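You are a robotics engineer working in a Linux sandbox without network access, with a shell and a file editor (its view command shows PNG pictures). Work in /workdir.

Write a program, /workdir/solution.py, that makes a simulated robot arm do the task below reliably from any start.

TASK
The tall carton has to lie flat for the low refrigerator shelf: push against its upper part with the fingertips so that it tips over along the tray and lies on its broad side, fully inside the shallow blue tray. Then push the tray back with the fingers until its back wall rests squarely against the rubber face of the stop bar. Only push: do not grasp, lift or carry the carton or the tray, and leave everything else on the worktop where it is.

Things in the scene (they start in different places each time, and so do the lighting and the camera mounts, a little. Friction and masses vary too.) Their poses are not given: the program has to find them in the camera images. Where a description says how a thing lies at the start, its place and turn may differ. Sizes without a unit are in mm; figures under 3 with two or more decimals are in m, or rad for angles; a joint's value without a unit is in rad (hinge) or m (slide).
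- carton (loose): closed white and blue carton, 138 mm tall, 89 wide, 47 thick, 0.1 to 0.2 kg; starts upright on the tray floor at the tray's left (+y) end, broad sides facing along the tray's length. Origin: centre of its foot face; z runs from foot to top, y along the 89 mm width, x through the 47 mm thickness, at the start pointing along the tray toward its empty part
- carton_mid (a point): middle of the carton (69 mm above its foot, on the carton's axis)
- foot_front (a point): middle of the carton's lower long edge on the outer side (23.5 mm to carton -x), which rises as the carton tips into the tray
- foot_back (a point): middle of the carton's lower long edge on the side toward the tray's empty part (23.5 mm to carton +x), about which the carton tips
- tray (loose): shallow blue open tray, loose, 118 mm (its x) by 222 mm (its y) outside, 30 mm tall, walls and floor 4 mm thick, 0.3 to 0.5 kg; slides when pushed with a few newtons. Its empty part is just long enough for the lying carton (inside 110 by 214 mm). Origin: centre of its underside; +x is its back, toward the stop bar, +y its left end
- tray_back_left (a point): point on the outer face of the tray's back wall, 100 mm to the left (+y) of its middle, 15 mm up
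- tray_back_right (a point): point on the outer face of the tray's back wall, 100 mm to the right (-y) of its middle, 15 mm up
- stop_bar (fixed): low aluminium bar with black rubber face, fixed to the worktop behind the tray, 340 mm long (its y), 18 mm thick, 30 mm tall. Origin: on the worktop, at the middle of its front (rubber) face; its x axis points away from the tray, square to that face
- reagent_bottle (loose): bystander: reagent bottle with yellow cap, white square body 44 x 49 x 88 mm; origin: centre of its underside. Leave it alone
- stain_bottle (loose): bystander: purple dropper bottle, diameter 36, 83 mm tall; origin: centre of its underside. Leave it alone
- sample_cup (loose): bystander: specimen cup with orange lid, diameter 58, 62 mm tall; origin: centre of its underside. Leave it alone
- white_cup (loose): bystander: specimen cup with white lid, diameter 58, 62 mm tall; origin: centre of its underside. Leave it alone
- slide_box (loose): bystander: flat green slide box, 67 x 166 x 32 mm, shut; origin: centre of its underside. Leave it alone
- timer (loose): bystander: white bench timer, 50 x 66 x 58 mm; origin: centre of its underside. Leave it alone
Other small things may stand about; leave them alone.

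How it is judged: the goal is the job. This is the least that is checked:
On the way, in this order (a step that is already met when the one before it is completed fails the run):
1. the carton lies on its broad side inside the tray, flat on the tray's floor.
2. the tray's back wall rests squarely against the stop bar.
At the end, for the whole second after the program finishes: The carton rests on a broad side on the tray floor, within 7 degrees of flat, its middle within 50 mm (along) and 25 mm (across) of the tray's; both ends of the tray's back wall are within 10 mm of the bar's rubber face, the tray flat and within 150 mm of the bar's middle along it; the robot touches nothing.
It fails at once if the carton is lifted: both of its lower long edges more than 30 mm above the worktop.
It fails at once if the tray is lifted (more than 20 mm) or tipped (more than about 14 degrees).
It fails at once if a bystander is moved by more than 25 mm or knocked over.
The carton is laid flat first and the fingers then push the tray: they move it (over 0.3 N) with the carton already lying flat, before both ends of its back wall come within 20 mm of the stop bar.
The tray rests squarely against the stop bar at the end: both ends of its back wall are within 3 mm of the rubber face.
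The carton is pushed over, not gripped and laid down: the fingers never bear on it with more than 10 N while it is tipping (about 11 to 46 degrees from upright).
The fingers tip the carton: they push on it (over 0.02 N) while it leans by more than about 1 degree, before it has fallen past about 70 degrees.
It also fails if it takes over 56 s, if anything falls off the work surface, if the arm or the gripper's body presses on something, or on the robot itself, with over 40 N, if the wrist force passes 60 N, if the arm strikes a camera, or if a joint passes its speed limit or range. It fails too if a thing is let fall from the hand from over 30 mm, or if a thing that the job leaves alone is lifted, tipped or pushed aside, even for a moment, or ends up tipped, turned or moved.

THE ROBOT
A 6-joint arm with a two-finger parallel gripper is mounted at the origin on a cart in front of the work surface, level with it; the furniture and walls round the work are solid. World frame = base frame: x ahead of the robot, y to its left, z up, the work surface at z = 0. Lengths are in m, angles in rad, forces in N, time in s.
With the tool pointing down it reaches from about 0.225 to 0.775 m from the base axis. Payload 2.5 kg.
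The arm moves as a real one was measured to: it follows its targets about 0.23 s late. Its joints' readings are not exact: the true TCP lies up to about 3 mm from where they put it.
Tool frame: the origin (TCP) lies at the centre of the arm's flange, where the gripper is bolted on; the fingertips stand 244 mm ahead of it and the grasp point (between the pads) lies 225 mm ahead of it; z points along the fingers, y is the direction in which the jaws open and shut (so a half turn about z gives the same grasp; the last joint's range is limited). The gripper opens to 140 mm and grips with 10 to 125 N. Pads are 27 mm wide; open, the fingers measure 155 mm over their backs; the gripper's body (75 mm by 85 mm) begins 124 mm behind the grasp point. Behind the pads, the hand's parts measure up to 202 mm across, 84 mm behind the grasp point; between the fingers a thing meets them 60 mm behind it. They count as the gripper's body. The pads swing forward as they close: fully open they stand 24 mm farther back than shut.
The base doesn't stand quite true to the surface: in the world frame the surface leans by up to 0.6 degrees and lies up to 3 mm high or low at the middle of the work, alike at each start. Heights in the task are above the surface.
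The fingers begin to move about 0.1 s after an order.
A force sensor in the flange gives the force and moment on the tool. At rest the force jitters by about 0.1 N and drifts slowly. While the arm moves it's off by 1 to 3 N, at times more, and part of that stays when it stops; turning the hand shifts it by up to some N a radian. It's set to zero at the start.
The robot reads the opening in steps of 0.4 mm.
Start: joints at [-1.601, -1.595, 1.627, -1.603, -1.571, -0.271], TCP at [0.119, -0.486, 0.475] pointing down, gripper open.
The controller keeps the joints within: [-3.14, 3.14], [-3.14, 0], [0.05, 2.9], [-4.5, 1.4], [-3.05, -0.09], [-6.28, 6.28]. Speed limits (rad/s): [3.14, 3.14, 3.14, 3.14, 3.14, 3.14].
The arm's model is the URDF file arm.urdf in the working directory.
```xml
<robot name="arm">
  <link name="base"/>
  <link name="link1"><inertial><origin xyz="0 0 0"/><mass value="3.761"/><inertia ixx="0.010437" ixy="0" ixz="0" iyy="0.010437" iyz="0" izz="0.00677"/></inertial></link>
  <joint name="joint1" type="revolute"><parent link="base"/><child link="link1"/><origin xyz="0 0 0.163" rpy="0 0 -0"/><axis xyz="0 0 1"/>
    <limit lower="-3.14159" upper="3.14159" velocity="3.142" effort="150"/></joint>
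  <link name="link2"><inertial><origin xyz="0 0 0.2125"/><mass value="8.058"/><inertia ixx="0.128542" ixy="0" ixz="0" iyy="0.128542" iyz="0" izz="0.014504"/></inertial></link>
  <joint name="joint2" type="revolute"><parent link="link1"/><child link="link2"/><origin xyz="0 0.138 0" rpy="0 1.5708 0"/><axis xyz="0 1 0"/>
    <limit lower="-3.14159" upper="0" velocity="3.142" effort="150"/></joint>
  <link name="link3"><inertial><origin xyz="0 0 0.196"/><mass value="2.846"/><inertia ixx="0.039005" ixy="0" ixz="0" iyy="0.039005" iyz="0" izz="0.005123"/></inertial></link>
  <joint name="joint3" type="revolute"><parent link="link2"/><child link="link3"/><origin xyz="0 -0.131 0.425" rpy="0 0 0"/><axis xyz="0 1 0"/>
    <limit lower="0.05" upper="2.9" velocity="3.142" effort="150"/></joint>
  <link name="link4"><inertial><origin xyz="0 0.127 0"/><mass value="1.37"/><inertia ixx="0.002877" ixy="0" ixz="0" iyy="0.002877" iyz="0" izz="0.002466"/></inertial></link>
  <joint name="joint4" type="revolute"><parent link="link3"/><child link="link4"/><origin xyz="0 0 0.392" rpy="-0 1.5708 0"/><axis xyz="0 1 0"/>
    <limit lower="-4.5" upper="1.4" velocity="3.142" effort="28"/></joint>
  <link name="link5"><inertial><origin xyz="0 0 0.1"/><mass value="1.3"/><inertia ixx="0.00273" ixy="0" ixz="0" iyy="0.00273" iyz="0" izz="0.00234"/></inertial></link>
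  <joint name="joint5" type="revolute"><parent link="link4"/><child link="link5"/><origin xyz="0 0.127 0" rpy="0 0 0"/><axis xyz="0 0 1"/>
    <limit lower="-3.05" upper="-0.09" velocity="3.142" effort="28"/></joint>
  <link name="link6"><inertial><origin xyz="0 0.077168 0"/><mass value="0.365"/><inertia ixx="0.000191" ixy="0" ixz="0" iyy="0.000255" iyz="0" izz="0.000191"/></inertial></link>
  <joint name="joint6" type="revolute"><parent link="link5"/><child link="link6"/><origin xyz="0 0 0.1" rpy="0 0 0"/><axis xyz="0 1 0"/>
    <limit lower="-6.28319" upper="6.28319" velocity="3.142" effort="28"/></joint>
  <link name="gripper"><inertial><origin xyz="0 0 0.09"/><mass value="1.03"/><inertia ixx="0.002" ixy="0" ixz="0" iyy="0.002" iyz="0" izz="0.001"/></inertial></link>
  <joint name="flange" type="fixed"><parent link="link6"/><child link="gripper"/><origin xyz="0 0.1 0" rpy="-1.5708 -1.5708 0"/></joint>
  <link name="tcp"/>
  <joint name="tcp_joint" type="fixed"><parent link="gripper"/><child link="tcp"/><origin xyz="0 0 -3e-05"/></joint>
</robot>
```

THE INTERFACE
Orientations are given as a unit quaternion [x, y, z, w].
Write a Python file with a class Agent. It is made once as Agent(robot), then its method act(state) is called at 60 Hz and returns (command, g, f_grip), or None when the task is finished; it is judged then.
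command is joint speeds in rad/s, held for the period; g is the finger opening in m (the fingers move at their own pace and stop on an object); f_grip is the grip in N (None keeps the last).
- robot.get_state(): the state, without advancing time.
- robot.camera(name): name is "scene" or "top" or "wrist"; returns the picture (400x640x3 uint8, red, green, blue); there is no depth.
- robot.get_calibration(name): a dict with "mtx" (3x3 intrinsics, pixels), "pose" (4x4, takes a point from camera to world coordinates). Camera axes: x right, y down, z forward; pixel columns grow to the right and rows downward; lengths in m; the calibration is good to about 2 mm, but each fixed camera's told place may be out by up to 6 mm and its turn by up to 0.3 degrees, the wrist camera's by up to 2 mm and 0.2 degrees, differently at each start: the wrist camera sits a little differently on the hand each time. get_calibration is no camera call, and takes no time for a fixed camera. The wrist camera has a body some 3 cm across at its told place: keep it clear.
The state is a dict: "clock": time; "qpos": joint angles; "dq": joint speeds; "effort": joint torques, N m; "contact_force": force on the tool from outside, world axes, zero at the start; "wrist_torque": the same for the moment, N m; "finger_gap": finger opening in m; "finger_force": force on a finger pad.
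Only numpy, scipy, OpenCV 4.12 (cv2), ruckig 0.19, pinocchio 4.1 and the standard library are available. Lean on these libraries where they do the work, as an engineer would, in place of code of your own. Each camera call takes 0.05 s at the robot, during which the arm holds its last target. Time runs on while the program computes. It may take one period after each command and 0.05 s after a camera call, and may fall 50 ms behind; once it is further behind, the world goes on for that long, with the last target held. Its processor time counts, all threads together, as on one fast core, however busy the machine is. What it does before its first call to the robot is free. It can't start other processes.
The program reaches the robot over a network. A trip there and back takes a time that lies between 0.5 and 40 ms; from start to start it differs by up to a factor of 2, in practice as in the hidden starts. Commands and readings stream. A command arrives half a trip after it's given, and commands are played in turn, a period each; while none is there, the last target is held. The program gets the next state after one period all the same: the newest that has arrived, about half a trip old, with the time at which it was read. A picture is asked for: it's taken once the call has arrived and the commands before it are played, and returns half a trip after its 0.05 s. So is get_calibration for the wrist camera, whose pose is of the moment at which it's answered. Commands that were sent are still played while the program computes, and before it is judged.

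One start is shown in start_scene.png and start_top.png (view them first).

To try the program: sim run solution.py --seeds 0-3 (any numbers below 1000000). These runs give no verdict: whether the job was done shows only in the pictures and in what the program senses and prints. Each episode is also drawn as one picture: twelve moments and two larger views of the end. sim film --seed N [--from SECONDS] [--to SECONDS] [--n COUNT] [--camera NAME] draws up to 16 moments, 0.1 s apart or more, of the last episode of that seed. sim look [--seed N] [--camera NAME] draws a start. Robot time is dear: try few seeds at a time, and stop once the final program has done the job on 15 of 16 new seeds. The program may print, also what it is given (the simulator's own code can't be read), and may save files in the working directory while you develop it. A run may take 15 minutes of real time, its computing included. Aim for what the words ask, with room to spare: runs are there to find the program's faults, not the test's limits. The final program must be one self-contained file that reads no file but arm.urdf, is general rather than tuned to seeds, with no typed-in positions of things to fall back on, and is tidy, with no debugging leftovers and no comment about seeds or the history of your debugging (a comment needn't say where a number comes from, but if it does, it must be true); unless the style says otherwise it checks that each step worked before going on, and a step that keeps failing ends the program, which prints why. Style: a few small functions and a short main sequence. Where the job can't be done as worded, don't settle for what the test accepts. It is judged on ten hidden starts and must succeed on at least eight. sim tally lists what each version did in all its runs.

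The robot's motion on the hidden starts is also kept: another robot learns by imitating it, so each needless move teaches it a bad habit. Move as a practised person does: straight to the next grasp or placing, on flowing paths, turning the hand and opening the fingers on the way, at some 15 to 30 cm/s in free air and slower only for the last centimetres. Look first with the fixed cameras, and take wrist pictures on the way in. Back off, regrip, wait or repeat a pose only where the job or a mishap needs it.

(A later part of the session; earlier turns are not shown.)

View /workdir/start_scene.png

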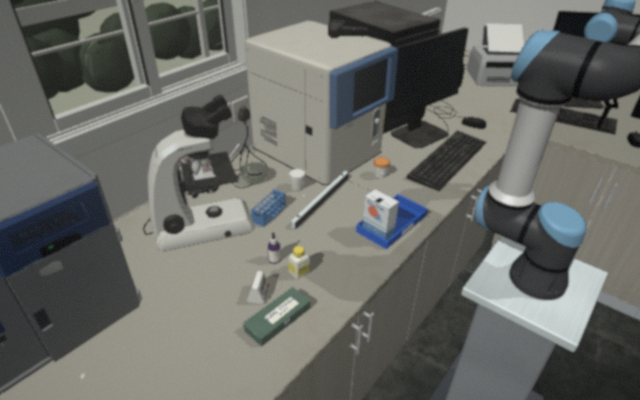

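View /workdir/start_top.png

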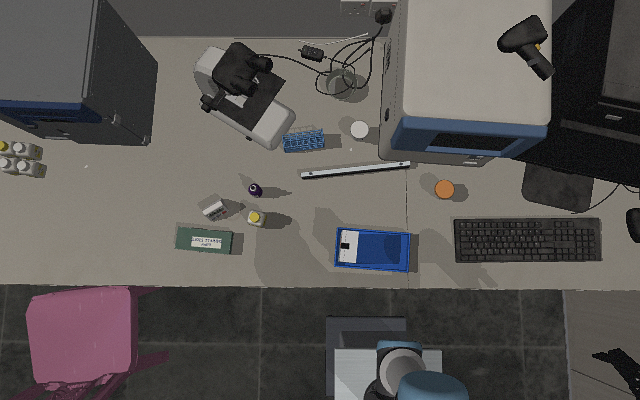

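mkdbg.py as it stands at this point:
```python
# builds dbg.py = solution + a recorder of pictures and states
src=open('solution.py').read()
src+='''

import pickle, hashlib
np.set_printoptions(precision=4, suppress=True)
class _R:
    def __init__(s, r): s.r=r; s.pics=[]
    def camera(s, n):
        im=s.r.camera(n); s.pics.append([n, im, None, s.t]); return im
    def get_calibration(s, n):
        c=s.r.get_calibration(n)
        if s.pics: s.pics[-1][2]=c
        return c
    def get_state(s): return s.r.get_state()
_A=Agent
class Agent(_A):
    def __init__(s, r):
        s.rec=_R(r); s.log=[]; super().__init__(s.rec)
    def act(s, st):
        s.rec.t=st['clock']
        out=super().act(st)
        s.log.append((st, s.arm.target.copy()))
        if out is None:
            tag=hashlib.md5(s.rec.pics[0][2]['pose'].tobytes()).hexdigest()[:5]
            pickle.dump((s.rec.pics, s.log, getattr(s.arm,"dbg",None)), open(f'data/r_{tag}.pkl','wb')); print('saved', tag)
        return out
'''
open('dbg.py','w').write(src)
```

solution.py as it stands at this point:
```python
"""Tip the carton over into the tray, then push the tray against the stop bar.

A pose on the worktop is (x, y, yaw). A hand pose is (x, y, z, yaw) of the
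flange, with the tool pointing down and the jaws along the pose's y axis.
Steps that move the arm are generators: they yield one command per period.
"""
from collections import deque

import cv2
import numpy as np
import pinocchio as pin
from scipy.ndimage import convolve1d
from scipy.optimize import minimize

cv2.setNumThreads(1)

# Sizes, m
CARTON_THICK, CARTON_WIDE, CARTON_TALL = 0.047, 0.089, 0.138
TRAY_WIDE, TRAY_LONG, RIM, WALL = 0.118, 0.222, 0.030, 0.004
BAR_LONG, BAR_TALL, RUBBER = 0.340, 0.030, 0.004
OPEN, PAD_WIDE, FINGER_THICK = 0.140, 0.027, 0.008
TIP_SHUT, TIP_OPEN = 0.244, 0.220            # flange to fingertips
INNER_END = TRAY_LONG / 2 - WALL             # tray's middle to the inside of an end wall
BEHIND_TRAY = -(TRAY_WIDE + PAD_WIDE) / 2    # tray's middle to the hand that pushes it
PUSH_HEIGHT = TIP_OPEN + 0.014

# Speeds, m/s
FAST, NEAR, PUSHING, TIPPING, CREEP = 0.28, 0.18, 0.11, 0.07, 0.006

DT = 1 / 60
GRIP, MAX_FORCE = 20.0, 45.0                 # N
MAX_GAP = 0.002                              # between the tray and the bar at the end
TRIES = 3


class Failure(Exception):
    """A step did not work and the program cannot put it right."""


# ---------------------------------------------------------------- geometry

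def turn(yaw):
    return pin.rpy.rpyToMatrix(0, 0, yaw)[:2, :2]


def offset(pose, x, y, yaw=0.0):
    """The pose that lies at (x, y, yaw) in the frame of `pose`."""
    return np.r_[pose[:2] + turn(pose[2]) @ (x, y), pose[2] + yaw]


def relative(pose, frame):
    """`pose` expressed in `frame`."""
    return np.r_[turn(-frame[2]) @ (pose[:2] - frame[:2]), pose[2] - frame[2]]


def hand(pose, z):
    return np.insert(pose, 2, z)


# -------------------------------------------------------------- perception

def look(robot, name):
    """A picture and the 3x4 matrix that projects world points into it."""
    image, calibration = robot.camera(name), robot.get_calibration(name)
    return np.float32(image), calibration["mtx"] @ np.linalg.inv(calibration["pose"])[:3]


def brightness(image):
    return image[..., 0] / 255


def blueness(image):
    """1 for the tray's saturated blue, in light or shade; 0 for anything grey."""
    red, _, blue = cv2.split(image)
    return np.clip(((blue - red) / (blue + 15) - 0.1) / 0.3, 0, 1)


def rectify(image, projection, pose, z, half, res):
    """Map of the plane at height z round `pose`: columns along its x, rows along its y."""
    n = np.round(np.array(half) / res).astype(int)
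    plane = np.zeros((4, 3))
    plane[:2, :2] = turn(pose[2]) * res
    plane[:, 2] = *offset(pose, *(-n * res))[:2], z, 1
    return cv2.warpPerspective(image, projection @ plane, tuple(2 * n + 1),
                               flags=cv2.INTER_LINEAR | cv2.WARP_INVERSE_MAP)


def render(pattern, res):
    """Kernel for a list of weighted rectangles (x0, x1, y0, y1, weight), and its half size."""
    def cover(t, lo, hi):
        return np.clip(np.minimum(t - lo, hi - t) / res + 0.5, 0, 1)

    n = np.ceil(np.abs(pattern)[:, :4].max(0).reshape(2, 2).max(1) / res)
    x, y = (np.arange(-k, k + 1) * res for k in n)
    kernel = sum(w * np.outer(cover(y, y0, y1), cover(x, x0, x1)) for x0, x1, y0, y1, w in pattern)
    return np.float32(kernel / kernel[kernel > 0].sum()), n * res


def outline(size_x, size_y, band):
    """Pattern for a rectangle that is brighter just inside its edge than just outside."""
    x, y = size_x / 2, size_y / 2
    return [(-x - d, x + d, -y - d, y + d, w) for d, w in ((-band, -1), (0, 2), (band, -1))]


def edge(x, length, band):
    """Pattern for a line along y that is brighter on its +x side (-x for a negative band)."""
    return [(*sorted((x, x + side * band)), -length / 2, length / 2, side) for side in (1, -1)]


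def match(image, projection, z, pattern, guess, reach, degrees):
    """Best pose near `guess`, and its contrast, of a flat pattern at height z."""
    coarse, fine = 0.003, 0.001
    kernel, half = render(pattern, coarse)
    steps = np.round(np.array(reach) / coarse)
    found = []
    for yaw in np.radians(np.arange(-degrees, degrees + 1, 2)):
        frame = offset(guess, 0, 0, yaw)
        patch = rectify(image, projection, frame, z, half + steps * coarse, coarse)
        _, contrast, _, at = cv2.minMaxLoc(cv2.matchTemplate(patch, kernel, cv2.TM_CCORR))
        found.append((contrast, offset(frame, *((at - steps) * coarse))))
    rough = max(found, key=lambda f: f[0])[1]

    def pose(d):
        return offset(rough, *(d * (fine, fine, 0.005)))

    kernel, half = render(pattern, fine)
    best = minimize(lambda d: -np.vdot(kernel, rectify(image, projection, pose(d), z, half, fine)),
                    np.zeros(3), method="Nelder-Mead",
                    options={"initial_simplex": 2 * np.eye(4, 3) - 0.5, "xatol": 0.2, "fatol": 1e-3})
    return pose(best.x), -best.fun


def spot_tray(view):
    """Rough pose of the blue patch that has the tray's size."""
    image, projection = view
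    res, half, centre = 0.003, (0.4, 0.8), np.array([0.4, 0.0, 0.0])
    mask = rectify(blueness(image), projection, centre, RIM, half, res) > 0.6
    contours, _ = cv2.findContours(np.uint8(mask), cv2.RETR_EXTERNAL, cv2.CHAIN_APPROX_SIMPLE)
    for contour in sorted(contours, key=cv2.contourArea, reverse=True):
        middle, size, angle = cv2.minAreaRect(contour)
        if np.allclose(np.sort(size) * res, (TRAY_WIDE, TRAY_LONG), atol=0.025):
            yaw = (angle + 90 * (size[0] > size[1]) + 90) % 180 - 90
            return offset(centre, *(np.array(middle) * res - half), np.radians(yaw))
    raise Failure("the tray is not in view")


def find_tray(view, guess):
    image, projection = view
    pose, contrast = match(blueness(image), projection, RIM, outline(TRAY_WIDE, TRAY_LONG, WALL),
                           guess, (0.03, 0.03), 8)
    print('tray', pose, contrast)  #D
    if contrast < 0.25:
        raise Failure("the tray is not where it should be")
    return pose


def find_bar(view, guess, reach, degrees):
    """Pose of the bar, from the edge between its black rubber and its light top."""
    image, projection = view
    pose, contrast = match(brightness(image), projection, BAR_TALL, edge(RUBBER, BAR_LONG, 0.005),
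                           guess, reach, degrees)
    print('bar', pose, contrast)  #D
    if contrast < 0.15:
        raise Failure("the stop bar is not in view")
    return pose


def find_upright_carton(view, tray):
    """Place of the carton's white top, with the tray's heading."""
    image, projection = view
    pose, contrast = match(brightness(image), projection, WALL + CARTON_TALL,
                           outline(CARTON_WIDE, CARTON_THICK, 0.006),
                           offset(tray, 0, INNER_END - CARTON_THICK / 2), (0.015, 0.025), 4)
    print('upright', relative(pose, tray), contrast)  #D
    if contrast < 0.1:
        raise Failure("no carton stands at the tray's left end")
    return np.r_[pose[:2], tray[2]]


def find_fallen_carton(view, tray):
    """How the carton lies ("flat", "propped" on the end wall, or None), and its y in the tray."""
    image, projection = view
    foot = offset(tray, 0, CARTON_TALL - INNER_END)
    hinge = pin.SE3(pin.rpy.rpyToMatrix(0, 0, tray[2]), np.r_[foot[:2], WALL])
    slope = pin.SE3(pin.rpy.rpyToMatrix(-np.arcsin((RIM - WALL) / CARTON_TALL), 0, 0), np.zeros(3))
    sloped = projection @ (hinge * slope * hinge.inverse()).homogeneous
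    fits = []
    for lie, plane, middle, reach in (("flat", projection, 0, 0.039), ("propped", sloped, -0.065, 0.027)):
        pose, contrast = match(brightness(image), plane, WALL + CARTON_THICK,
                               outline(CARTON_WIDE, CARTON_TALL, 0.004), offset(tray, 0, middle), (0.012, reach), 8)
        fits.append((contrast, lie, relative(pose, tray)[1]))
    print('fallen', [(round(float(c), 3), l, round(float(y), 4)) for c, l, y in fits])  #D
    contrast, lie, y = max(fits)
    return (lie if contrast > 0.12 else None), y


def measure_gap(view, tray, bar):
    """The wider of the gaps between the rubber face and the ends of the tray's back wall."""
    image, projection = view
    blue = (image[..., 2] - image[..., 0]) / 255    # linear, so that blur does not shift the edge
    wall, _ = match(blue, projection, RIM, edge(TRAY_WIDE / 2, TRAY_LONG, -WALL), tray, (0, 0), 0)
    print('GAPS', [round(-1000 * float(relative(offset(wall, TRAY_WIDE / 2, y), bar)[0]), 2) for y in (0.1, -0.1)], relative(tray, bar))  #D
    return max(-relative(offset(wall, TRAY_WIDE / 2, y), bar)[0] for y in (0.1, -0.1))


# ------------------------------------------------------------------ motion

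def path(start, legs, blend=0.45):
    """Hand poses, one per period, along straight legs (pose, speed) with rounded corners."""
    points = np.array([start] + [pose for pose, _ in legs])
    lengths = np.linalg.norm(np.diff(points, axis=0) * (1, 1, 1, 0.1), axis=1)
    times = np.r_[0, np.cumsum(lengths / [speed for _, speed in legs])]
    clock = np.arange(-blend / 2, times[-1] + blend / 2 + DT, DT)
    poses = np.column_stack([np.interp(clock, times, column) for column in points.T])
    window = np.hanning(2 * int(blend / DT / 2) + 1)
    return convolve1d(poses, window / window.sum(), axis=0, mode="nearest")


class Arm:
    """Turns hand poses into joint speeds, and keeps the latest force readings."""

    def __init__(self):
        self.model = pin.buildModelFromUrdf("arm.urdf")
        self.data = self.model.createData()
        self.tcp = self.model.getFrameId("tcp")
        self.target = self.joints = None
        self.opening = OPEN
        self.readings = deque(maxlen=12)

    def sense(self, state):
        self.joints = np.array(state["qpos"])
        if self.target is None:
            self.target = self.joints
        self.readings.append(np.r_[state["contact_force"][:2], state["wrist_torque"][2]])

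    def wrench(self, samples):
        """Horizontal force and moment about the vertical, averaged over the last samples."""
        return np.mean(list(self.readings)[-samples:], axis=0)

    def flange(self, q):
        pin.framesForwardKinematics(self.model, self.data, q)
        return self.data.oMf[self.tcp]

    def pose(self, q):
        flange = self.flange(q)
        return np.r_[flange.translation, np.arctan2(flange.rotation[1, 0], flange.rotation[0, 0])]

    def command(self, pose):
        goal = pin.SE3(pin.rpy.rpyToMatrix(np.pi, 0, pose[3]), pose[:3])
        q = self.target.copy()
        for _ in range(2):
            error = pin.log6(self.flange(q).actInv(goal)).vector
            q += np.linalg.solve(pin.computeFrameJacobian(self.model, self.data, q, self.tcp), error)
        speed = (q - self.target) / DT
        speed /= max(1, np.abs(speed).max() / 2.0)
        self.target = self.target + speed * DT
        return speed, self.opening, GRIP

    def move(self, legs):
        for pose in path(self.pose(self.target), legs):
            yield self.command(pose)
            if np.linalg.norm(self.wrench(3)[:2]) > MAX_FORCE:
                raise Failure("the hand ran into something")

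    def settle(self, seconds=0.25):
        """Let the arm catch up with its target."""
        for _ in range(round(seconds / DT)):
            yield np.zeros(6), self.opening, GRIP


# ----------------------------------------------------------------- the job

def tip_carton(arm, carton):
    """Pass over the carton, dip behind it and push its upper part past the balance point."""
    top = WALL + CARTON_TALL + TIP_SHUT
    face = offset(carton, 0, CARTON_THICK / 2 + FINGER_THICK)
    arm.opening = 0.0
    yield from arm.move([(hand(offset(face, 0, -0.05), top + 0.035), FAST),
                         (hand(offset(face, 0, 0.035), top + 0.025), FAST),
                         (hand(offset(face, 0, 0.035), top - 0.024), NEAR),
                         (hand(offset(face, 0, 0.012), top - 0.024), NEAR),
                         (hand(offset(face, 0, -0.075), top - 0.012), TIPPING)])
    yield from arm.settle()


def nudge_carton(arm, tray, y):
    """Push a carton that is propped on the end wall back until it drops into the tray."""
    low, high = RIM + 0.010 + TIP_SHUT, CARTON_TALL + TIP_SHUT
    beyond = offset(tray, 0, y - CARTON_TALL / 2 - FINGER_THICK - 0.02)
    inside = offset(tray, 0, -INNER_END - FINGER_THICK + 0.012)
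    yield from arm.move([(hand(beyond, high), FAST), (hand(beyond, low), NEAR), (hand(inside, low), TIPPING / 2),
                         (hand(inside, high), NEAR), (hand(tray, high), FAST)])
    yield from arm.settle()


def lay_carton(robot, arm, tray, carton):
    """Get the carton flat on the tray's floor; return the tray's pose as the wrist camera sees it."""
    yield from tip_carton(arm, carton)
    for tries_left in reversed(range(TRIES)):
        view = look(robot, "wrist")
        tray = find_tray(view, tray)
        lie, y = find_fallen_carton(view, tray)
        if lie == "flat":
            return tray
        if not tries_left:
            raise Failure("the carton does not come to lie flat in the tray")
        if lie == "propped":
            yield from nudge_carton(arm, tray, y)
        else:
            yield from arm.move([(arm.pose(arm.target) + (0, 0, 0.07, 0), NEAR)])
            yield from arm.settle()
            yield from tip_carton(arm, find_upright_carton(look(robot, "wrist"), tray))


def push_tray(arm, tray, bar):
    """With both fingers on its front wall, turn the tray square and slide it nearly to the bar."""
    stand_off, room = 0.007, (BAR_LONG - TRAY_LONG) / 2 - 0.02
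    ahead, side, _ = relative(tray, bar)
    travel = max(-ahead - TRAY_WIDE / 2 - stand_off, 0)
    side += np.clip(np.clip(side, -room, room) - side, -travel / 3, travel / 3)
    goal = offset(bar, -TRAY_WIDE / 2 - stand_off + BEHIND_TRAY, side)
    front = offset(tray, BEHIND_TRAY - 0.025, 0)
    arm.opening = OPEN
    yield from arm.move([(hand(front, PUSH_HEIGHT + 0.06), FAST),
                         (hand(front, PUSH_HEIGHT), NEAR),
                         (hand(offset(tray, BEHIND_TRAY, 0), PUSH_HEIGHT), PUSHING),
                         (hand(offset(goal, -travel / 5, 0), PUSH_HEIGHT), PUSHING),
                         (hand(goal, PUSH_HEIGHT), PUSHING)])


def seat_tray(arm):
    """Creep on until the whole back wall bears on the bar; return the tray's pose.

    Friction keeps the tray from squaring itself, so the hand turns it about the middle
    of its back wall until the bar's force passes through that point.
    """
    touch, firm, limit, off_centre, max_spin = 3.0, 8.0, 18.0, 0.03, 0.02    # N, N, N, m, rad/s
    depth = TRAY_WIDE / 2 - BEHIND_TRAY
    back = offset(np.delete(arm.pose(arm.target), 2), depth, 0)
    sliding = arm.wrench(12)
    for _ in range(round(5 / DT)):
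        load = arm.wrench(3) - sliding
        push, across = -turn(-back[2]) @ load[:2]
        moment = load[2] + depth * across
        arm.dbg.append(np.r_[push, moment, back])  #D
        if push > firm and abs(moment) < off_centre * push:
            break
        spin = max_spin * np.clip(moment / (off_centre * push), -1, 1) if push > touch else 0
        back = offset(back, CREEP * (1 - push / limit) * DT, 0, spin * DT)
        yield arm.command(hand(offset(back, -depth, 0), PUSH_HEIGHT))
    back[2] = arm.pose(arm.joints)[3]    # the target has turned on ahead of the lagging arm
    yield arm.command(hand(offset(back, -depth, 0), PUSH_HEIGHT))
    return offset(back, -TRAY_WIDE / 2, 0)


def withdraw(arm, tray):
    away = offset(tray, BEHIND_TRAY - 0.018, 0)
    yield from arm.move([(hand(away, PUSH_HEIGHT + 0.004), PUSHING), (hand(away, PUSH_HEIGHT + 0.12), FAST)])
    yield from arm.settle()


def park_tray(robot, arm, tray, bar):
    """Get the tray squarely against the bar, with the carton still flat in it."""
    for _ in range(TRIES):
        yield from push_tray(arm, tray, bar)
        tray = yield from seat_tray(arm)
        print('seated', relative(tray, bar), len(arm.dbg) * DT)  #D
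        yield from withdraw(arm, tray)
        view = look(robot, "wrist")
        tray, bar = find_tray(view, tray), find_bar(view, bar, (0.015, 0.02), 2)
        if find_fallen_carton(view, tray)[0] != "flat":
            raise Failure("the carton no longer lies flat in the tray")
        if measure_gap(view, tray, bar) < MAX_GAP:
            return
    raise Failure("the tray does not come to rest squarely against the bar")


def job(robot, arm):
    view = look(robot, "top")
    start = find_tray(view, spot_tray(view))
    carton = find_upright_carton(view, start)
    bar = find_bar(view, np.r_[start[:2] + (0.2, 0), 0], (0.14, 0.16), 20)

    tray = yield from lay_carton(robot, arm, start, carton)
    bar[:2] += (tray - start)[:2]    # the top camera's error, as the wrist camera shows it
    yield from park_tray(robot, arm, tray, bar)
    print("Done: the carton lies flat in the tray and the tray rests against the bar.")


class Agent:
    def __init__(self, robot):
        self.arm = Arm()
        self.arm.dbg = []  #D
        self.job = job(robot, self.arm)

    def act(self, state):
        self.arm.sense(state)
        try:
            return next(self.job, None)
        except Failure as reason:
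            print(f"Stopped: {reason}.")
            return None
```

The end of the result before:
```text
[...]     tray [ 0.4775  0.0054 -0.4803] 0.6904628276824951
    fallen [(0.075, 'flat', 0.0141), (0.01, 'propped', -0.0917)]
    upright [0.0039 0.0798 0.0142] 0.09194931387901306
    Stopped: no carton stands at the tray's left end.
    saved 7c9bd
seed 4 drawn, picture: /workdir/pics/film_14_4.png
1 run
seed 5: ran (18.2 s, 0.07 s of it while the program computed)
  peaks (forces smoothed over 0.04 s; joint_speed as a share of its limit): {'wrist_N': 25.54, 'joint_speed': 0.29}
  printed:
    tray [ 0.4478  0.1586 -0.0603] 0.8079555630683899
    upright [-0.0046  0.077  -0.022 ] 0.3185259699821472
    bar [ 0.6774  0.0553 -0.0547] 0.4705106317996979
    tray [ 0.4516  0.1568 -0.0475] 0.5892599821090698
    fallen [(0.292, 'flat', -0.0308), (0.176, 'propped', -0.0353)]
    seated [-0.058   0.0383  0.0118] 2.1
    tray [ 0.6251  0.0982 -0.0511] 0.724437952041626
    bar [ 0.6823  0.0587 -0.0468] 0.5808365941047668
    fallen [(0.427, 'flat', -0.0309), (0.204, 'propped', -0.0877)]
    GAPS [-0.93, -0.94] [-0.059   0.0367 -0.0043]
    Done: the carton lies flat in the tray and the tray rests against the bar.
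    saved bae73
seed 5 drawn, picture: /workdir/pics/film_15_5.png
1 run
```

```bash
cd /workdir; python - <<'E'
s=open('solution.py').read()
s=s.replace("BAR_LONG, BAR_TALL, RUBBER = 0.340, 0.030, 0.004","BAR_LONG, BAR_TALL, RUBBER = 0.340, 0.030, 0.003")
s=s.replace('''    if contrast < 0.1:
        raise Failure("no carton''','''    if contrast < 0.05:
        raise Failure("no carton''')
open('solution.py','w').write(s)
for t in 'AB':
    x=open(f't{t}.py').read(); open(f'tail{t}.txt','w').write(x[x.index('\n_tip=tip'):].replace('0.032','0.052').replace('-.032','-.052'))
E
python mkdbg.py; cat dbg.py tailA.txt > tA.py; cat dbg.py tailB.txt > tB.py; sim run tA.py --seeds 4-4; sim run tB.py --seeds 6-6
```

```text
seed 4: ran (16.07 s, 0.11 s of it while the program computed)
  peaks (forces smoothed over 0.04 s; joint_speed as a share of its limit): {'wrist_N': 26.56, 'joint_speed': 0.24}
  printed:
    tray [ 0.4686  0.0087 -0.4867] 0.7502716779708862
    upright [ 0.0058  0.076  -0.0065] 0.21891337633132935
    bar [ 0.6462  0.068  -0.1057] 0.4792454242706299
    tray [ 0.4775  0.0054 -0.4803] 0.6904628276824951
    fallen [(0.075, 'flat', 0.0141), (0.01, 'propped', -0.0917)]
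    upright [0.0039 0.0798 0.0142] 0.09194931387901306
    tray [ 0.4772  0.0052 -0.4818] 0.7461797595024109
    fallen [(0.315, 'flat', -0.0179), (0.121, 'propped', -0.0737)]
    seated [-0.0586 -0.0437  0.0135] 2.033333333333333
    tray [ 0.5902  0.0231 -0.0935] 0.8374541997909546
    bar [ 0.6541  0.068  -0.0921] 0.48791006207466125
    fallen [(0.359, 'flat', -0.0185), (0.12, 'propped', -0.0752)]
    GAPS [-0.27, -0.04] [-0.0594 -0.0506 -0.0014]
    Done: the carton lies flat in the tray and the tray rests against the bar.
    saved 7c9bd
seed 4 drawn, picture: /workdir/pics/film_16_4.png
1 run
seed 6: ran (21.8 s, 0.07 s of it while the program computed)
  peaks (forces smoothed over 0.04 s; joint_speed as a share of its limit): {'wrist_N': 32.1, 'joint_speed': 0.29}
  printed:
    tray [0.4582 0.1796 0.0376] 0.7263832092285156
    upright [0.0017 0.0727 0.0259] 0.24328914284706116
    bar [ 0.5543  0.1353 -0.0279] 0.36888226866722107
    tray [0.4583 0.1843 0.0501] 0.48005029559135437
    fallen [(0.074, 'flat', -0.0332), (0.16, 'propped', -0.0608)]
    tray [0.4581 0.185  0.041 ] 0.5277577638626099
    fallen [(0.299, 'flat', -0.0281), (0.257, 'propped', -0.0344)]
    seated [-0.0582  0.0386  0.006 ] 1.8
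    tray [ 0.4965  0.176  -0.0244] 0.4926239550113678
    bar [ 0.5546  0.1376 -0.0231] 0.5426827073097229
    fallen [(0.418, 'flat', -0.0233), (0.203, 'propped', -0.0794)]
    GAPS [0.11, -0.04] [-0.059   0.037  -0.0013]
    Done: the carton lies flat in the tray and the tray rests against the bar.
    saved 3d9d6
seed 6 drawn, picture: /workdir/pics/film_17_6.png
1 run
```

View /workdir/pics/film_17_6.png

```bash
cd /workdir; python - <<'E'
import pickle,cv2,numpy as np
W=[]
for t in ('3d9d6','7c9bd'):
    pics=pickle.load(open(f'data/r_{t}.pkl','rb'))[0]
    W.append(np.hstack([p[1][...,::-1] for p in pics if p[0]=='wrist'][:3]))
cv2.imwrite('m.png',np.vstack(W))
E
```

View /workdir/m.png

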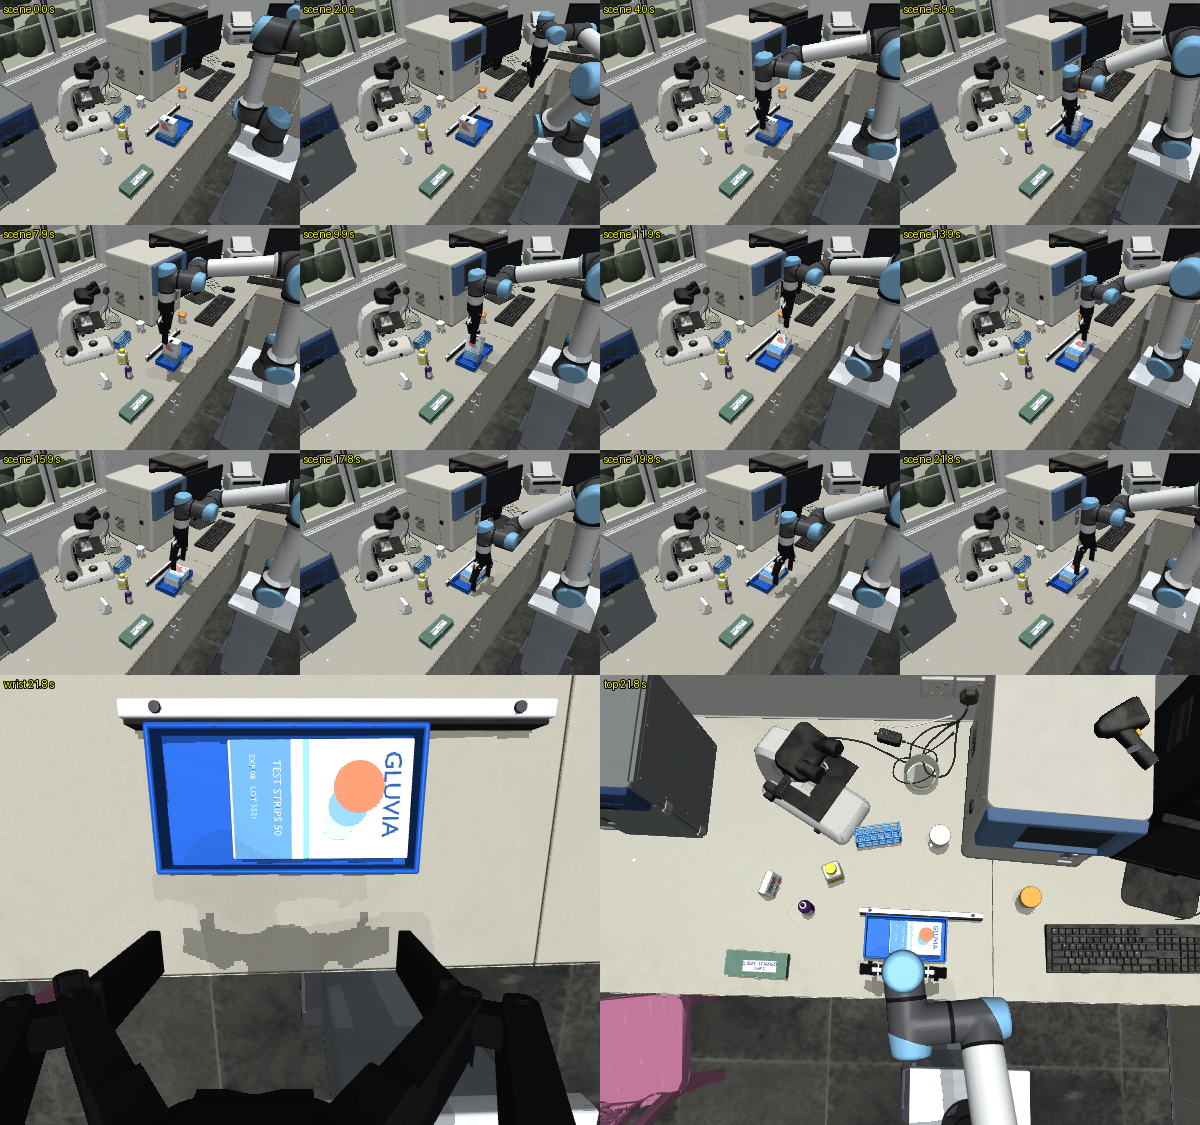

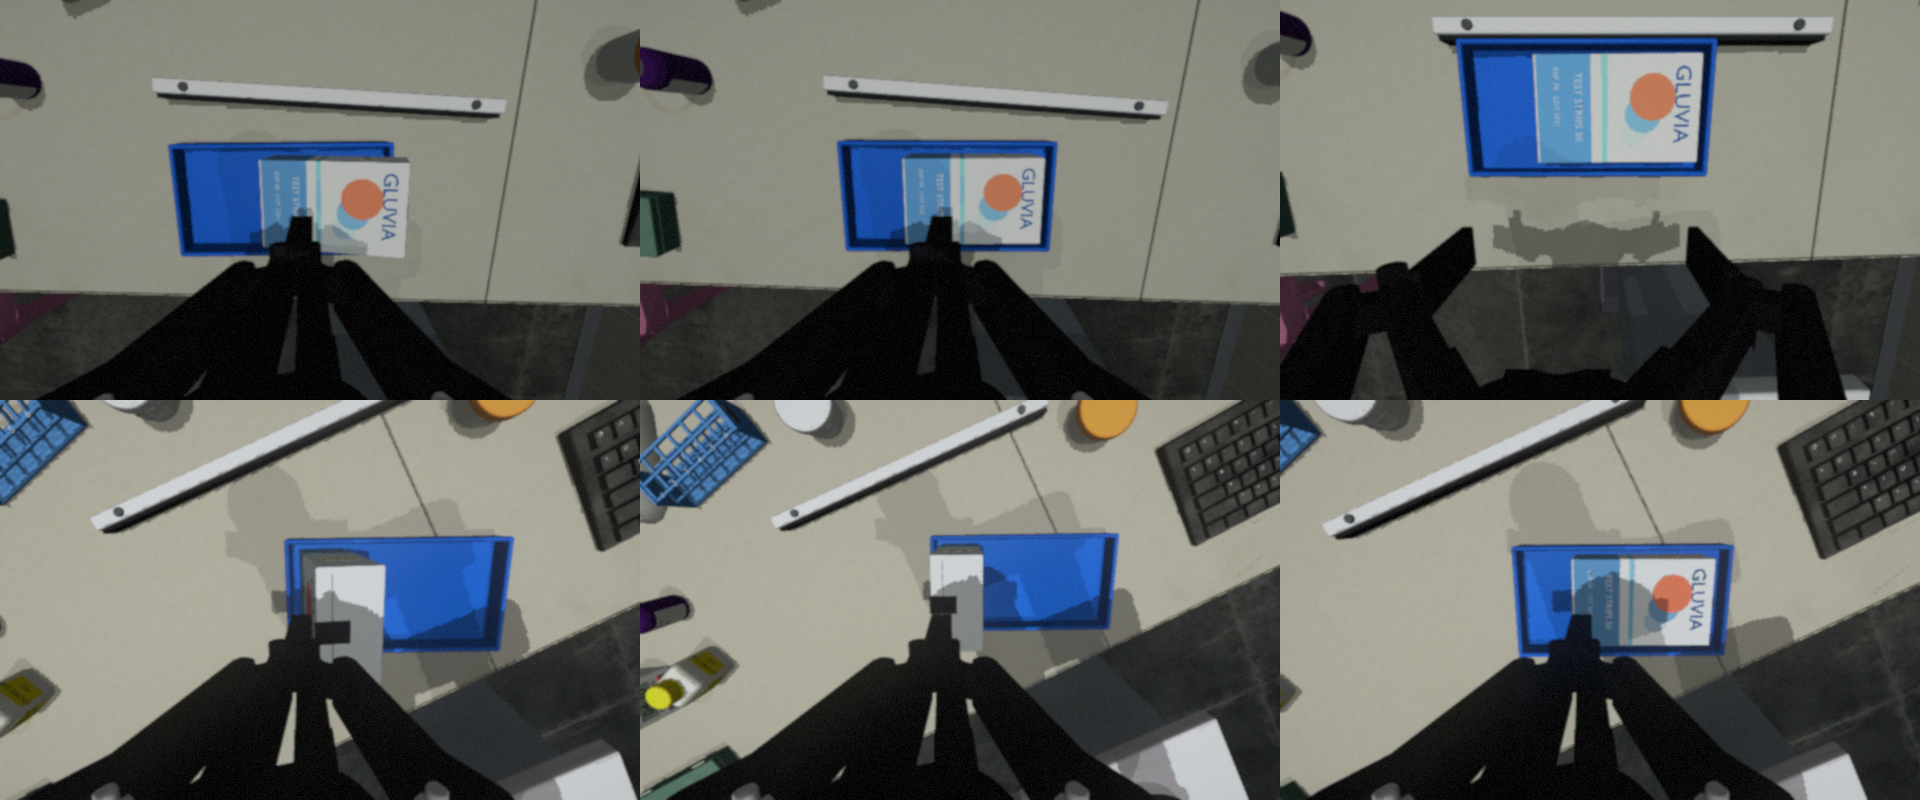

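```bash
cd /workdir; cp solution.py dev.py; sed -i '/#D$/d' solution.py; python - <<'E'
s=open('solution.py').read()
s=s.replace('''        if measure_gap(view, tray, bar) < MAX_GAP:
            return
''','''        gap = measure_gap(view, tray, bar)
        if gap < MAX_GAP:
            return gap
''').replace('''with the carton still flat in it."""''','''with the carton still flat in it; return the gap left."""''')
s=s.replace('''    yield from park_tray(robot, arm, tray, bar)
    print("Done: the carton lies flat in the tray and the tray rests against the bar.")''','''    gap = yield from park_tray(robot, arm, tray, bar)
    print(f"Done: the carton lies flat in the tray, which rests against the bar (gap seen: {gap * 1000:.1f} mm).")''')
s=s.replace('''def brightness(image):
''','''def brightness(image):
    """The red channel, in which the tray is dark."""
''').replace('''def withdraw(arm, tray):
''','''def withdraw(arm, tray):
    """Let go of the tray and rise until the wrist camera sees the bar."""
''')
open('solution.py','w').write(s)
E
cat solution.py; sim run solution.py --seeds 100-107
```

```text
"""Tip the carton over into the tray, then push the tray against the stop bar.

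A pose on the worktop is (x, y, yaw). A hand pose is (x, y, z, yaw) of the
flange, with the tool pointing down and the jaws along the pose's y axis.
Steps that move the arm are generators: they yield one command per period.
"""
from collections import deque

import cv2
import numpy as np
import pinocchio as pin
from scipy.ndimage import convolve1d
from scipy.optimize import minimize

cv2.setNumThreads(1)

# Sizes, m
CARTON_THICK, CARTON_WIDE, CARTON_TALL = 0.047, 0.089, 0.138
TRAY_WIDE, TRAY_LONG, RIM, WALL = 0.118, 0.222, 0.030, 0.004
BAR_LONG, BAR_TALL, RUBBER = 0.340, 0.030, 0.003
OPEN, PAD_WIDE, FINGER_THICK = 0.140, 0.027, 0.008
TIP_SHUT, TIP_OPEN = 0.244, 0.220            # flange to fingertips
INNER_END = TRAY_LONG / 2 - WALL             # tray's middle to the inside of an end wall
BEHIND_TRAY = -(TRAY_WIDE + PAD_WIDE) / 2    # tray's middle to the hand that pushes it
PUSH_HEIGHT = TIP_OPEN + 0.014

# Speeds, m/s
FAST, NEAR, PUSHING, TIPPING, CREEP = 0.28, 0.18, 0.11, 0.07, 0.006

DT = 1 / 60
GRIP, MAX_FORCE = 20.0, 45.0                 # N
MAX_GAP = 0.002                              # between the tray and the bar at the end
TRIES = 3


class Failure(Exception):
    """A step did not work and the program cannot put it right."""


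# ---------------------------------------------------------------- geometry

def turn(yaw):
    return pin.rpy.rpyToMatrix(0, 0, yaw)[:2, :2]


def offset(pose, x, y, yaw=0.0):
    """The pose that lies at (x, y, yaw) in the frame of `pose`."""
    return np.r_[pose[:2] + turn(pose[2]) @ (x, y), pose[2] + yaw]


def relative(pose, frame):
    """`pose` expressed in `frame`."""
    return np.r_[turn(-frame[2]) @ (pose[:2] - frame[:2]), pose[2] - frame[2]]


def hand(pose, z):
    return np.insert(pose, 2, z)


# -------------------------------------------------------------- perception

def look(robot, name):
    """A picture and the 3x4 matrix that projects world points into it."""
    image, calibration = robot.camera(name), robot.get_calibration(name)
    return np.float32(image), calibration["mtx"] @ np.linalg.inv(calibration["pose"])[:3]


def brightness(image):
    """The red channel, in which the tray is dark."""
    return image[..., 0] / 255


def blueness(image):
    """1 for the tray's saturated blue, in light or shade; 0 for anything grey."""
    red, _, blue = cv2.split(image)
    return np.clip(((blue - red) / (blue + 15) - 0.1) / 0.3, 0, 1)


def rectify(image, projection, pose, z, half, res):
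    """Map of the plane at height z round `pose`: columns along its x, rows along its y."""
    n = np.round(np.array(half) / res).astype(int)
    plane = np.zeros((4, 3))
    plane[:2, :2] = turn(pose[2]) * res
    plane[:, 2] = *offset(pose, *(-n * res))[:2], z, 1
    return cv2.warpPerspective(image, projection @ plane, tuple(2 * n + 1),
                               flags=cv2.INTER_LINEAR | cv2.WARP_INVERSE_MAP)


def render(pattern, res):
    """Kernel for a list of weighted rectangles (x0, x1, y0, y1, weight), and its half size."""
    def cover(t, lo, hi):
        return np.clip(np.minimum(t - lo, hi - t) / res + 0.5, 0, 1)

    n = np.ceil(np.abs(pattern)[:, :4].max(0).reshape(2, 2).max(1) / res)
    x, y = (np.arange(-k, k + 1) * res for k in n)
    kernel = sum(w * np.outer(cover(y, y0, y1), cover(x, x0, x1)) for x0, x1, y0, y1, w in pattern)
    return np.float32(kernel / kernel[kernel > 0].sum()), n * res


def outline(size_x, size_y, band):
    """Pattern for a rectangle that is brighter just inside its edge than just outside."""
    x, y = size_x / 2, size_y / 2
    return [(-x - d, x + d, -y - d, y + d, w) for d, w in ((-band, -1), (0, 2), (band, -1))]


def edge(x, length, band):
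    """Pattern for a line along y that is brighter on its +x side (-x for a negative band)."""
    return [(*sorted((x, x + side * band)), -length / 2, length / 2, side) for side in (1, -1)]


def match(image, projection, z, pattern, guess, reach, degrees):
    """Best pose near `guess`, and its contrast, of a flat pattern at height z."""
    coarse, fine = 0.003, 0.001
    kernel, half = render(pattern, coarse)
    steps = np.round(np.array(reach) / coarse)
    found = []
    for yaw in np.radians(np.arange(-degrees, degrees + 1, 2)):
        frame = offset(guess, 0, 0, yaw)
        patch = rectify(image, projection, frame, z, half + steps * coarse, coarse)
        _, contrast, _, at = cv2.minMaxLoc(cv2.matchTemplate(patch, kernel, cv2.TM_CCORR))
        found.append((contrast, offset(frame, *((at - steps) * coarse))))
    rough = max(found, key=lambda f: f[0])[1]

    def pose(d):
        return offset(rough, *(d * (fine, fine, 0.005)))

    kernel, half = render(pattern, fine)
    best = minimize(lambda d: -np.vdot(kernel, rectify(image, projection, pose(d), z, half, fine)),
                    np.zeros(3), method="Nelder-Mead",
                    options={"initial_simplex": 2 * np.eye(4, 3) - 0.5, "xatol": 0.2, "fatol": 1e-3})
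    return pose(best.x), -best.fun


def spot_tray(view):
    """Rough pose of the blue patch that has the tray's size."""
    image, projection = view
    res, half, centre = 0.003, (0.4, 0.8), np.array([0.4, 0.0, 0.0])
    mask = rectify(blueness(image), projection, centre, RIM, half, res) > 0.6
    contours, _ = cv2.findContours(np.uint8(mask), cv2.RETR_EXTERNAL, cv2.CHAIN_APPROX_SIMPLE)
    for contour in sorted(contours, key=cv2.contourArea, reverse=True):
        middle, size, angle = cv2.minAreaRect(contour)
        if np.allclose(np.sort(size) * res, (TRAY_WIDE, TRAY_LONG), atol=0.025):
            yaw = (angle + 90 * (size[0] > size[1]) + 90) % 180 - 90
            return offset(centre, *(np.array(middle) * res - half), np.radians(yaw))
    raise Failure("the tray is not in view")


def find_tray(view, guess):
    image, projection = view
    pose, contrast = match(blueness(image), projection, RIM, outline(TRAY_WIDE, TRAY_LONG, WALL),
                           guess, (0.03, 0.03), 8)
    if contrast < 0.25:
        raise Failure("the tray is not where it should be")
    return pose


def find_bar(view, guess, reach, degrees):
    """Pose of the bar, from the edge between its black rubber and its light top."""
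    image, projection = view
    pose, contrast = match(brightness(image), projection, BAR_TALL, edge(RUBBER, BAR_LONG, 0.005),
                           guess, reach, degrees)
    if contrast < 0.15:
        raise Failure("the stop bar is not in view")
    return pose


def find_upright_carton(view, tray):
    """Place of the carton's white top, with the tray's heading."""
    image, projection = view
    pose, contrast = match(brightness(image), projection, WALL + CARTON_TALL,
                           outline(CARTON_WIDE, CARTON_THICK, 0.006),
                           offset(tray, 0, INNER_END - CARTON_THICK / 2), (0.015, 0.025), 4)
    if contrast < 0.05:
        raise Failure("no carton stands at the tray's left end")
    return np.r_[pose[:2], tray[2]]


def find_fallen_carton(view, tray):
    """How the carton lies ("flat", "propped" on the end wall, or None), and its y in the tray."""
    image, projection = view
    foot = offset(tray, 0, CARTON_TALL - INNER_END)
    hinge = pin.SE3(pin.rpy.rpyToMatrix(0, 0, tray[2]), np.r_[foot[:2], WALL])
    slope = pin.SE3(pin.rpy.rpyToMatrix(-np.arcsin((RIM - WALL) / CARTON_TALL), 0, 0), np.zeros(3))
    sloped = projection @ (hinge * slope * hinge.inverse()).homogeneous
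    fits = []
    for lie, plane, middle, reach in (("flat", projection, 0, 0.039), ("propped", sloped, -0.065, 0.027)):
        pose, contrast = match(brightness(image), plane, WALL + CARTON_THICK,
                               outline(CARTON_WIDE, CARTON_TALL, 0.004), offset(tray, 0, middle), (0.012, reach), 8)
        fits.append((contrast, lie, relative(pose, tray)[1]))
    contrast, lie, y = max(fits)
    return (lie if contrast > 0.12 else None), y


def measure_gap(view, tray, bar):
    """The wider of the gaps between the rubber face and the ends of the tray's back wall."""
    image, projection = view
    blue = (image[..., 2] - image[..., 0]) / 255    # linear, so that blur does not shift the edge
    wall, _ = match(blue, projection, RIM, edge(TRAY_WIDE / 2, TRAY_LONG, -WALL), tray, (0, 0), 0)
    return max(-relative(offset(wall, TRAY_WIDE / 2, y), bar)[0] for y in (0.1, -0.1))


# ------------------------------------------------------------------ motion

def path(start, legs, blend=0.45):
    """Hand poses, one per period, along straight legs (pose, speed) with rounded corners."""
    points = np.array([start] + [pose for pose, _ in legs])
    lengths = np.linalg.norm(np.diff(points, axis=0) * (1, 1, 1, 0.1), axis=1)
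    times = np.r_[0, np.cumsum(lengths / [speed for _, speed in legs])]
    clock = np.arange(-blend / 2, times[-1] + blend / 2 + DT, DT)
    poses = np.column_stack([np.interp(clock, times, column) for column in points.T])
    window = np.hanning(2 * int(blend / DT / 2) + 1)
    return convolve1d(poses, window / window.sum(), axis=0, mode="nearest")


class Arm:
    """Turns hand poses into joint speeds, and keeps the latest force readings."""

    def __init__(self):
        self.model = pin.buildModelFromUrdf("arm.urdf")
        self.data = self.model.createData()
        self.tcp = self.model.getFrameId("tcp")
        self.target = self.joints = None
        self.opening = OPEN
        self.readings = deque(maxlen=12)

    def sense(self, state):
        self.joints = np.array(state["qpos"])
        if self.target is None:
            self.target = self.joints
        self.readings.append(np.r_[state["contact_force"][:2], state["wrist_torque"][2]])

    def wrench(self, samples):
        """Horizontal force and moment about the vertical, averaged over the last samples."""
        return np.mean(list(self.readings)[-samples:], axis=0)

    def flange(self, q):
        pin.framesForwardKinematics(self.model, self.data, q)
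        return self.data.oMf[self.tcp]

    def pose(self, q):
        flange = self.flange(q)
        return np.r_[flange.translation, np.arctan2(flange.rotation[1, 0], flange.rotation[0, 0])]

    def command(self, pose):
        goal = pin.SE3(pin.rpy.rpyToMatrix(np.pi, 0, pose[3]), pose[:3])
        q = self.target.copy()
        for _ in range(2):
            error = pin.log6(self.flange(q).actInv(goal)).vector
            q += np.linalg.solve(pin.computeFrameJacobian(self.model, self.data, q, self.tcp), error)
        speed = (q - self.target) / DT
        speed /= max(1, np.abs(speed).max() / 2.0)
        self.target = self.target + speed * DT
        return speed, self.opening, GRIP

    def move(self, legs):
        for pose in path(self.pose(self.target), legs):
            yield self.command(pose)
            if np.linalg.norm(self.wrench(3)[:2]) > MAX_FORCE:
                raise Failure("the hand ran into something")

    def settle(self, seconds=0.25):
        """Let the arm catch up with its target."""
        for _ in range(round(seconds / DT)):
            yield np.zeros(6), self.opening, GRIP


# ----------------------------------------------------------------- the job

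def tip_carton(arm, carton):
    """Pass over the carton, dip behind it and push its upper part past the balance point."""
    top = WALL + CARTON_TALL + TIP_SHUT
    face = offset(carton, 0, CARTON_THICK / 2 + FINGER_THICK)
    arm.opening = 0.0
    yield from arm.move([(hand(offset(face, 0, -0.05), top + 0.035), FAST),
                         (hand(offset(face, 0, 0.035), top + 0.025), FAST),
                         (hand(offset(face, 0, 0.035), top - 0.024), NEAR),
                         (hand(offset(face, 0, 0.012), top - 0.024), NEAR),
                         (hand(offset(face, 0, -0.075), top - 0.012), TIPPING)])
    yield from arm.settle()


def nudge_carton(arm, tray, y):
    """Push a carton that is propped on the end wall back until it drops into the tray."""
    low, high = RIM + 0.010 + TIP_SHUT, CARTON_TALL + TIP_SHUT
    beyond = offset(tray, 0, y - CARTON_TALL / 2 - FINGER_THICK - 0.02)
    inside = offset(tray, 0, -INNER_END - FINGER_THICK + 0.012)
    yield from arm.move([(hand(beyond, high), FAST), (hand(beyond, low), NEAR), (hand(inside, low), TIPPING / 2),
                         (hand(inside, high), NEAR), (hand(tray, high), FAST)])
    yield from arm.settle()


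def lay_carton(robot, arm, tray, carton):
    """Get the carton flat on the tray's floor; return the tray's pose as the wrist camera sees it."""
    yield from tip_carton(arm, carton)
    for tries_left in reversed(range(TRIES)):
        view = look(robot, "wrist")
        tray = find_tray(view, tray)
        lie, y = find_fallen_carton(view, tray)
        if lie == "flat":
            return tray
        if not tries_left:
            raise Failure("the carton does not come to lie flat in the tray")
        if lie == "propped":
            yield from nudge_carton(arm, tray, y)
        else:
            yield from arm.move([(arm.pose(arm.target) + (0, 0, 0.07, 0), NEAR)])
            yield from arm.settle()
            yield from tip_carton(arm, find_upright_carton(look(robot, "wrist"), tray))


def push_tray(arm, tray, bar):
    """With both fingers on its front wall, turn the tray square and slide it nearly to the bar."""
    stand_off, room = 0.007, (BAR_LONG - TRAY_LONG) / 2 - 0.02
    ahead, side, _ = relative(tray, bar)
    travel = max(-ahead - TRAY_WIDE / 2 - stand_off, 0)
    side += np.clip(np.clip(side, -room, room) - side, -travel / 3, travel / 3)
    goal = offset(bar, -TRAY_WIDE / 2 - stand_off + BEHIND_TRAY, side)
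    front = offset(tray, BEHIND_TRAY - 0.025, 0)
    arm.opening = OPEN
    yield from arm.move([(hand(front, PUSH_HEIGHT + 0.06), FAST),
                         (hand(front, PUSH_HEIGHT), NEAR),
                         (hand(offset(tray, BEHIND_TRAY, 0), PUSH_HEIGHT), PUSHING),
                         (hand(offset(goal, -travel / 5, 0), PUSH_HEIGHT), PUSHING),
                         (hand(goal, PUSH_HEIGHT), PUSHING)])


def seat_tray(arm):
    """Creep on until the whole back wall bears on the bar; return the tray's pose.

    Friction keeps the tray from squaring itself, so the hand turns it about the middle
    of its back wall until the bar's force passes through that point.
    """
    touch, firm, limit, off_centre, max_spin = 3.0, 8.0, 18.0, 0.03, 0.02    # N, N, N, m, rad/s
    depth = TRAY_WIDE / 2 - BEHIND_TRAY
    back = offset(np.delete(arm.pose(arm.target), 2), depth, 0)
    sliding = arm.wrench(12)
    for _ in range(round(5 / DT)):
        load = arm.wrench(3) - sliding
        push, across = -turn(-back[2]) @ load[:2]
        moment = load[2] + depth * across
        if push > firm and abs(moment) < off_centre * push:
            break
        spin = max_spin * np.clip(moment / (off_centre * push), -1, 1) if push > touch else 0
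        back = offset(back, CREEP * (1 - push / limit) * DT, 0, spin * DT)
        yield arm.command(hand(offset(back, -depth, 0), PUSH_HEIGHT))
    back[2] = arm.pose(arm.joints)[3]    # the target has turned on ahead of the lagging arm
    yield arm.command(hand(offset(back, -depth, 0), PUSH_HEIGHT))
    return offset(back, -TRAY_WIDE / 2, 0)


def withdraw(arm, tray):
    """Let go of the tray and rise until the wrist camera sees the bar."""
    away = offset(tray, BEHIND_TRAY - 0.018, 0)
    yield from arm.move([(hand(away, PUSH_HEIGHT + 0.004), PUSHING), (hand(away, PUSH_HEIGHT + 0.12), FAST)])
    yield from arm.settle()


def park_tray(robot, arm, tray, bar):
    """Get the tray squarely against the bar, with the carton still flat in it; return the gap left."""
    for _ in range(TRIES):
        yield from push_tray(arm, tray, bar)
        tray = yield from seat_tray(arm)
        yield from withdraw(arm, tray)
        view = look(robot, "wrist")
        tray, bar = find_tray(view, tray), find_bar(view, bar, (0.015, 0.02), 2)
        if find_fallen_carton(view, tray)[0] != "flat":
            raise Failure("the carton no longer lies flat in the tray")
        gap = measure_gap(view, tray, bar)
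        if gap < MAX_GAP:
            return gap
    raise Failure("the tray does not come to rest squarely against the bar")


def job(robot, arm):
    view = look(robot, "top")
    start = find_tray(view, spot_tray(view))
    carton = find_upright_carton(view, start)
    bar = find_bar(view, np.r_[start[:2] + (0.2, 0), 0], (0.14, 0.16), 20)

    tray = yield from lay_carton(robot, arm, start, carton)
    bar[:2] += (tray - start)[:2]    # the top camera's error, as the wrist camera shows it
    gap = yield from park_tray(robot, arm, tray, bar)
    print(f"Done: the carton lies flat in the tray, which rests against the bar (gap seen: {gap * 1000:.1f} mm).")


class Agent:
    def __init__(self, robot):
        self.arm = Arm()
        self.job = job(robot, self.arm)

    def act(self, state):
        self.arm.sense(state)
        try:
            return next(self.job, None)
        except Failure as reason:
            print(f"Stopped: {reason}.")
            return None
seed 100: ran (12.59 s, 0.05 s of it while the program computed)
  peaks (forces smoothed over 0.04 s; joint_speed as a share of its limit): {'wrist_N': 26.82, 'joint_speed': 0.25}
  printed:
    Done: the carton lies flat in the tray, which rests against the bar (gap seen: 0.5 mm).
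seed 101: ran (12.36 s, 0.05 s of it while the program computed)
  peaks (forces smoothed over 0.04 s; joint_speed as a share of its limit): {'wrist_N': 28.68, 'joint_speed': 0.25}
  printed:
    Done: the carton lies flat in the tray, which rests against the bar (gap seen: -0.0 mm).
seed 102: ran (12.66 s)
  peaks (forces smoothed over 0.04 s; joint_speed as a share of its limit): {'wrist_N': 26.37, 'joint_speed': 0.26}
  printed:
    Done: the carton lies flat in the tray, which rests against the bar (gap seen: -0.2 mm).
seed 103: ran (12.48 s, 0.11 s of it while the program computed)
  peaks (forces smoothed over 0.04 s; joint_speed as a share of its limit): {'wrist_N': 26.55, 'joint_speed': 0.25}
  printed:
    Done: the carton lies flat in the tray, which rests against the bar (gap seen: 0.2 mm).
seed 104: ran (12.94 s)
  peaks (forces smoothed over 0.04 s; joint_speed as a share of its limit): {'wrist_N': 26.06, 'joint_speed': 0.26}
  printed:
    Done: the carton lies flat in the tray, which rests against the bar (gap seen: 0.4 mm).
seed 105: ran (12.92 s)
  peaks (forces smoothed over 0.04 s; joint_speed as a share of its limit): {'wrist_N': 24.9, 'joint_speed': 0.24}
  printed:
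    Done: the carton lies flat in the tray, which rests against the bar (gap seen: 0.1 mm).
seed 106: ran (12.59 s, 0.1 s of it while the program computed)
  peaks (forces smoothed over 0.04 s; joint_speed as a share of its limit): {'wrist_N': 24.65, 'joint_speed': 0.24}
  printed:
    Done: the carton lies flat in the tray, which rests against the bar (gap seen: -0.3 mm).
seed 107: ran (12.04 s, 0.05 s of it while the program computed)
  peaks (forces smoothed over 0.04 s; joint_speed as a share of its limit): {'wrist_N': 30.02, 'joint_speed': 0.25}
  printed:
    Done: the carton lies flat in the tray, which rests against the bar (gap seen: -0.1 mm).
seed 100 drawn, picture: /workdir/pics/film_25_100.png
seed 101 drawn, picture: /workdir/pics/film_25_101.png
seed 102 drawn, picture: /workdir/pics/film_25_102.png
seed 103 drawn, picture: /workdir/pics/film_25_103.png
seed 104 drawn, picture: /workdir/pics/film_25_104.png
seed 105 drawn, picture: /workdir/pics/film_25_105.png
seed 106 drawn, picture: /workdir/pics/film_25_106.png
seed 107 drawn, picture: /workdir/pics/film_25_107.png
8 run
```

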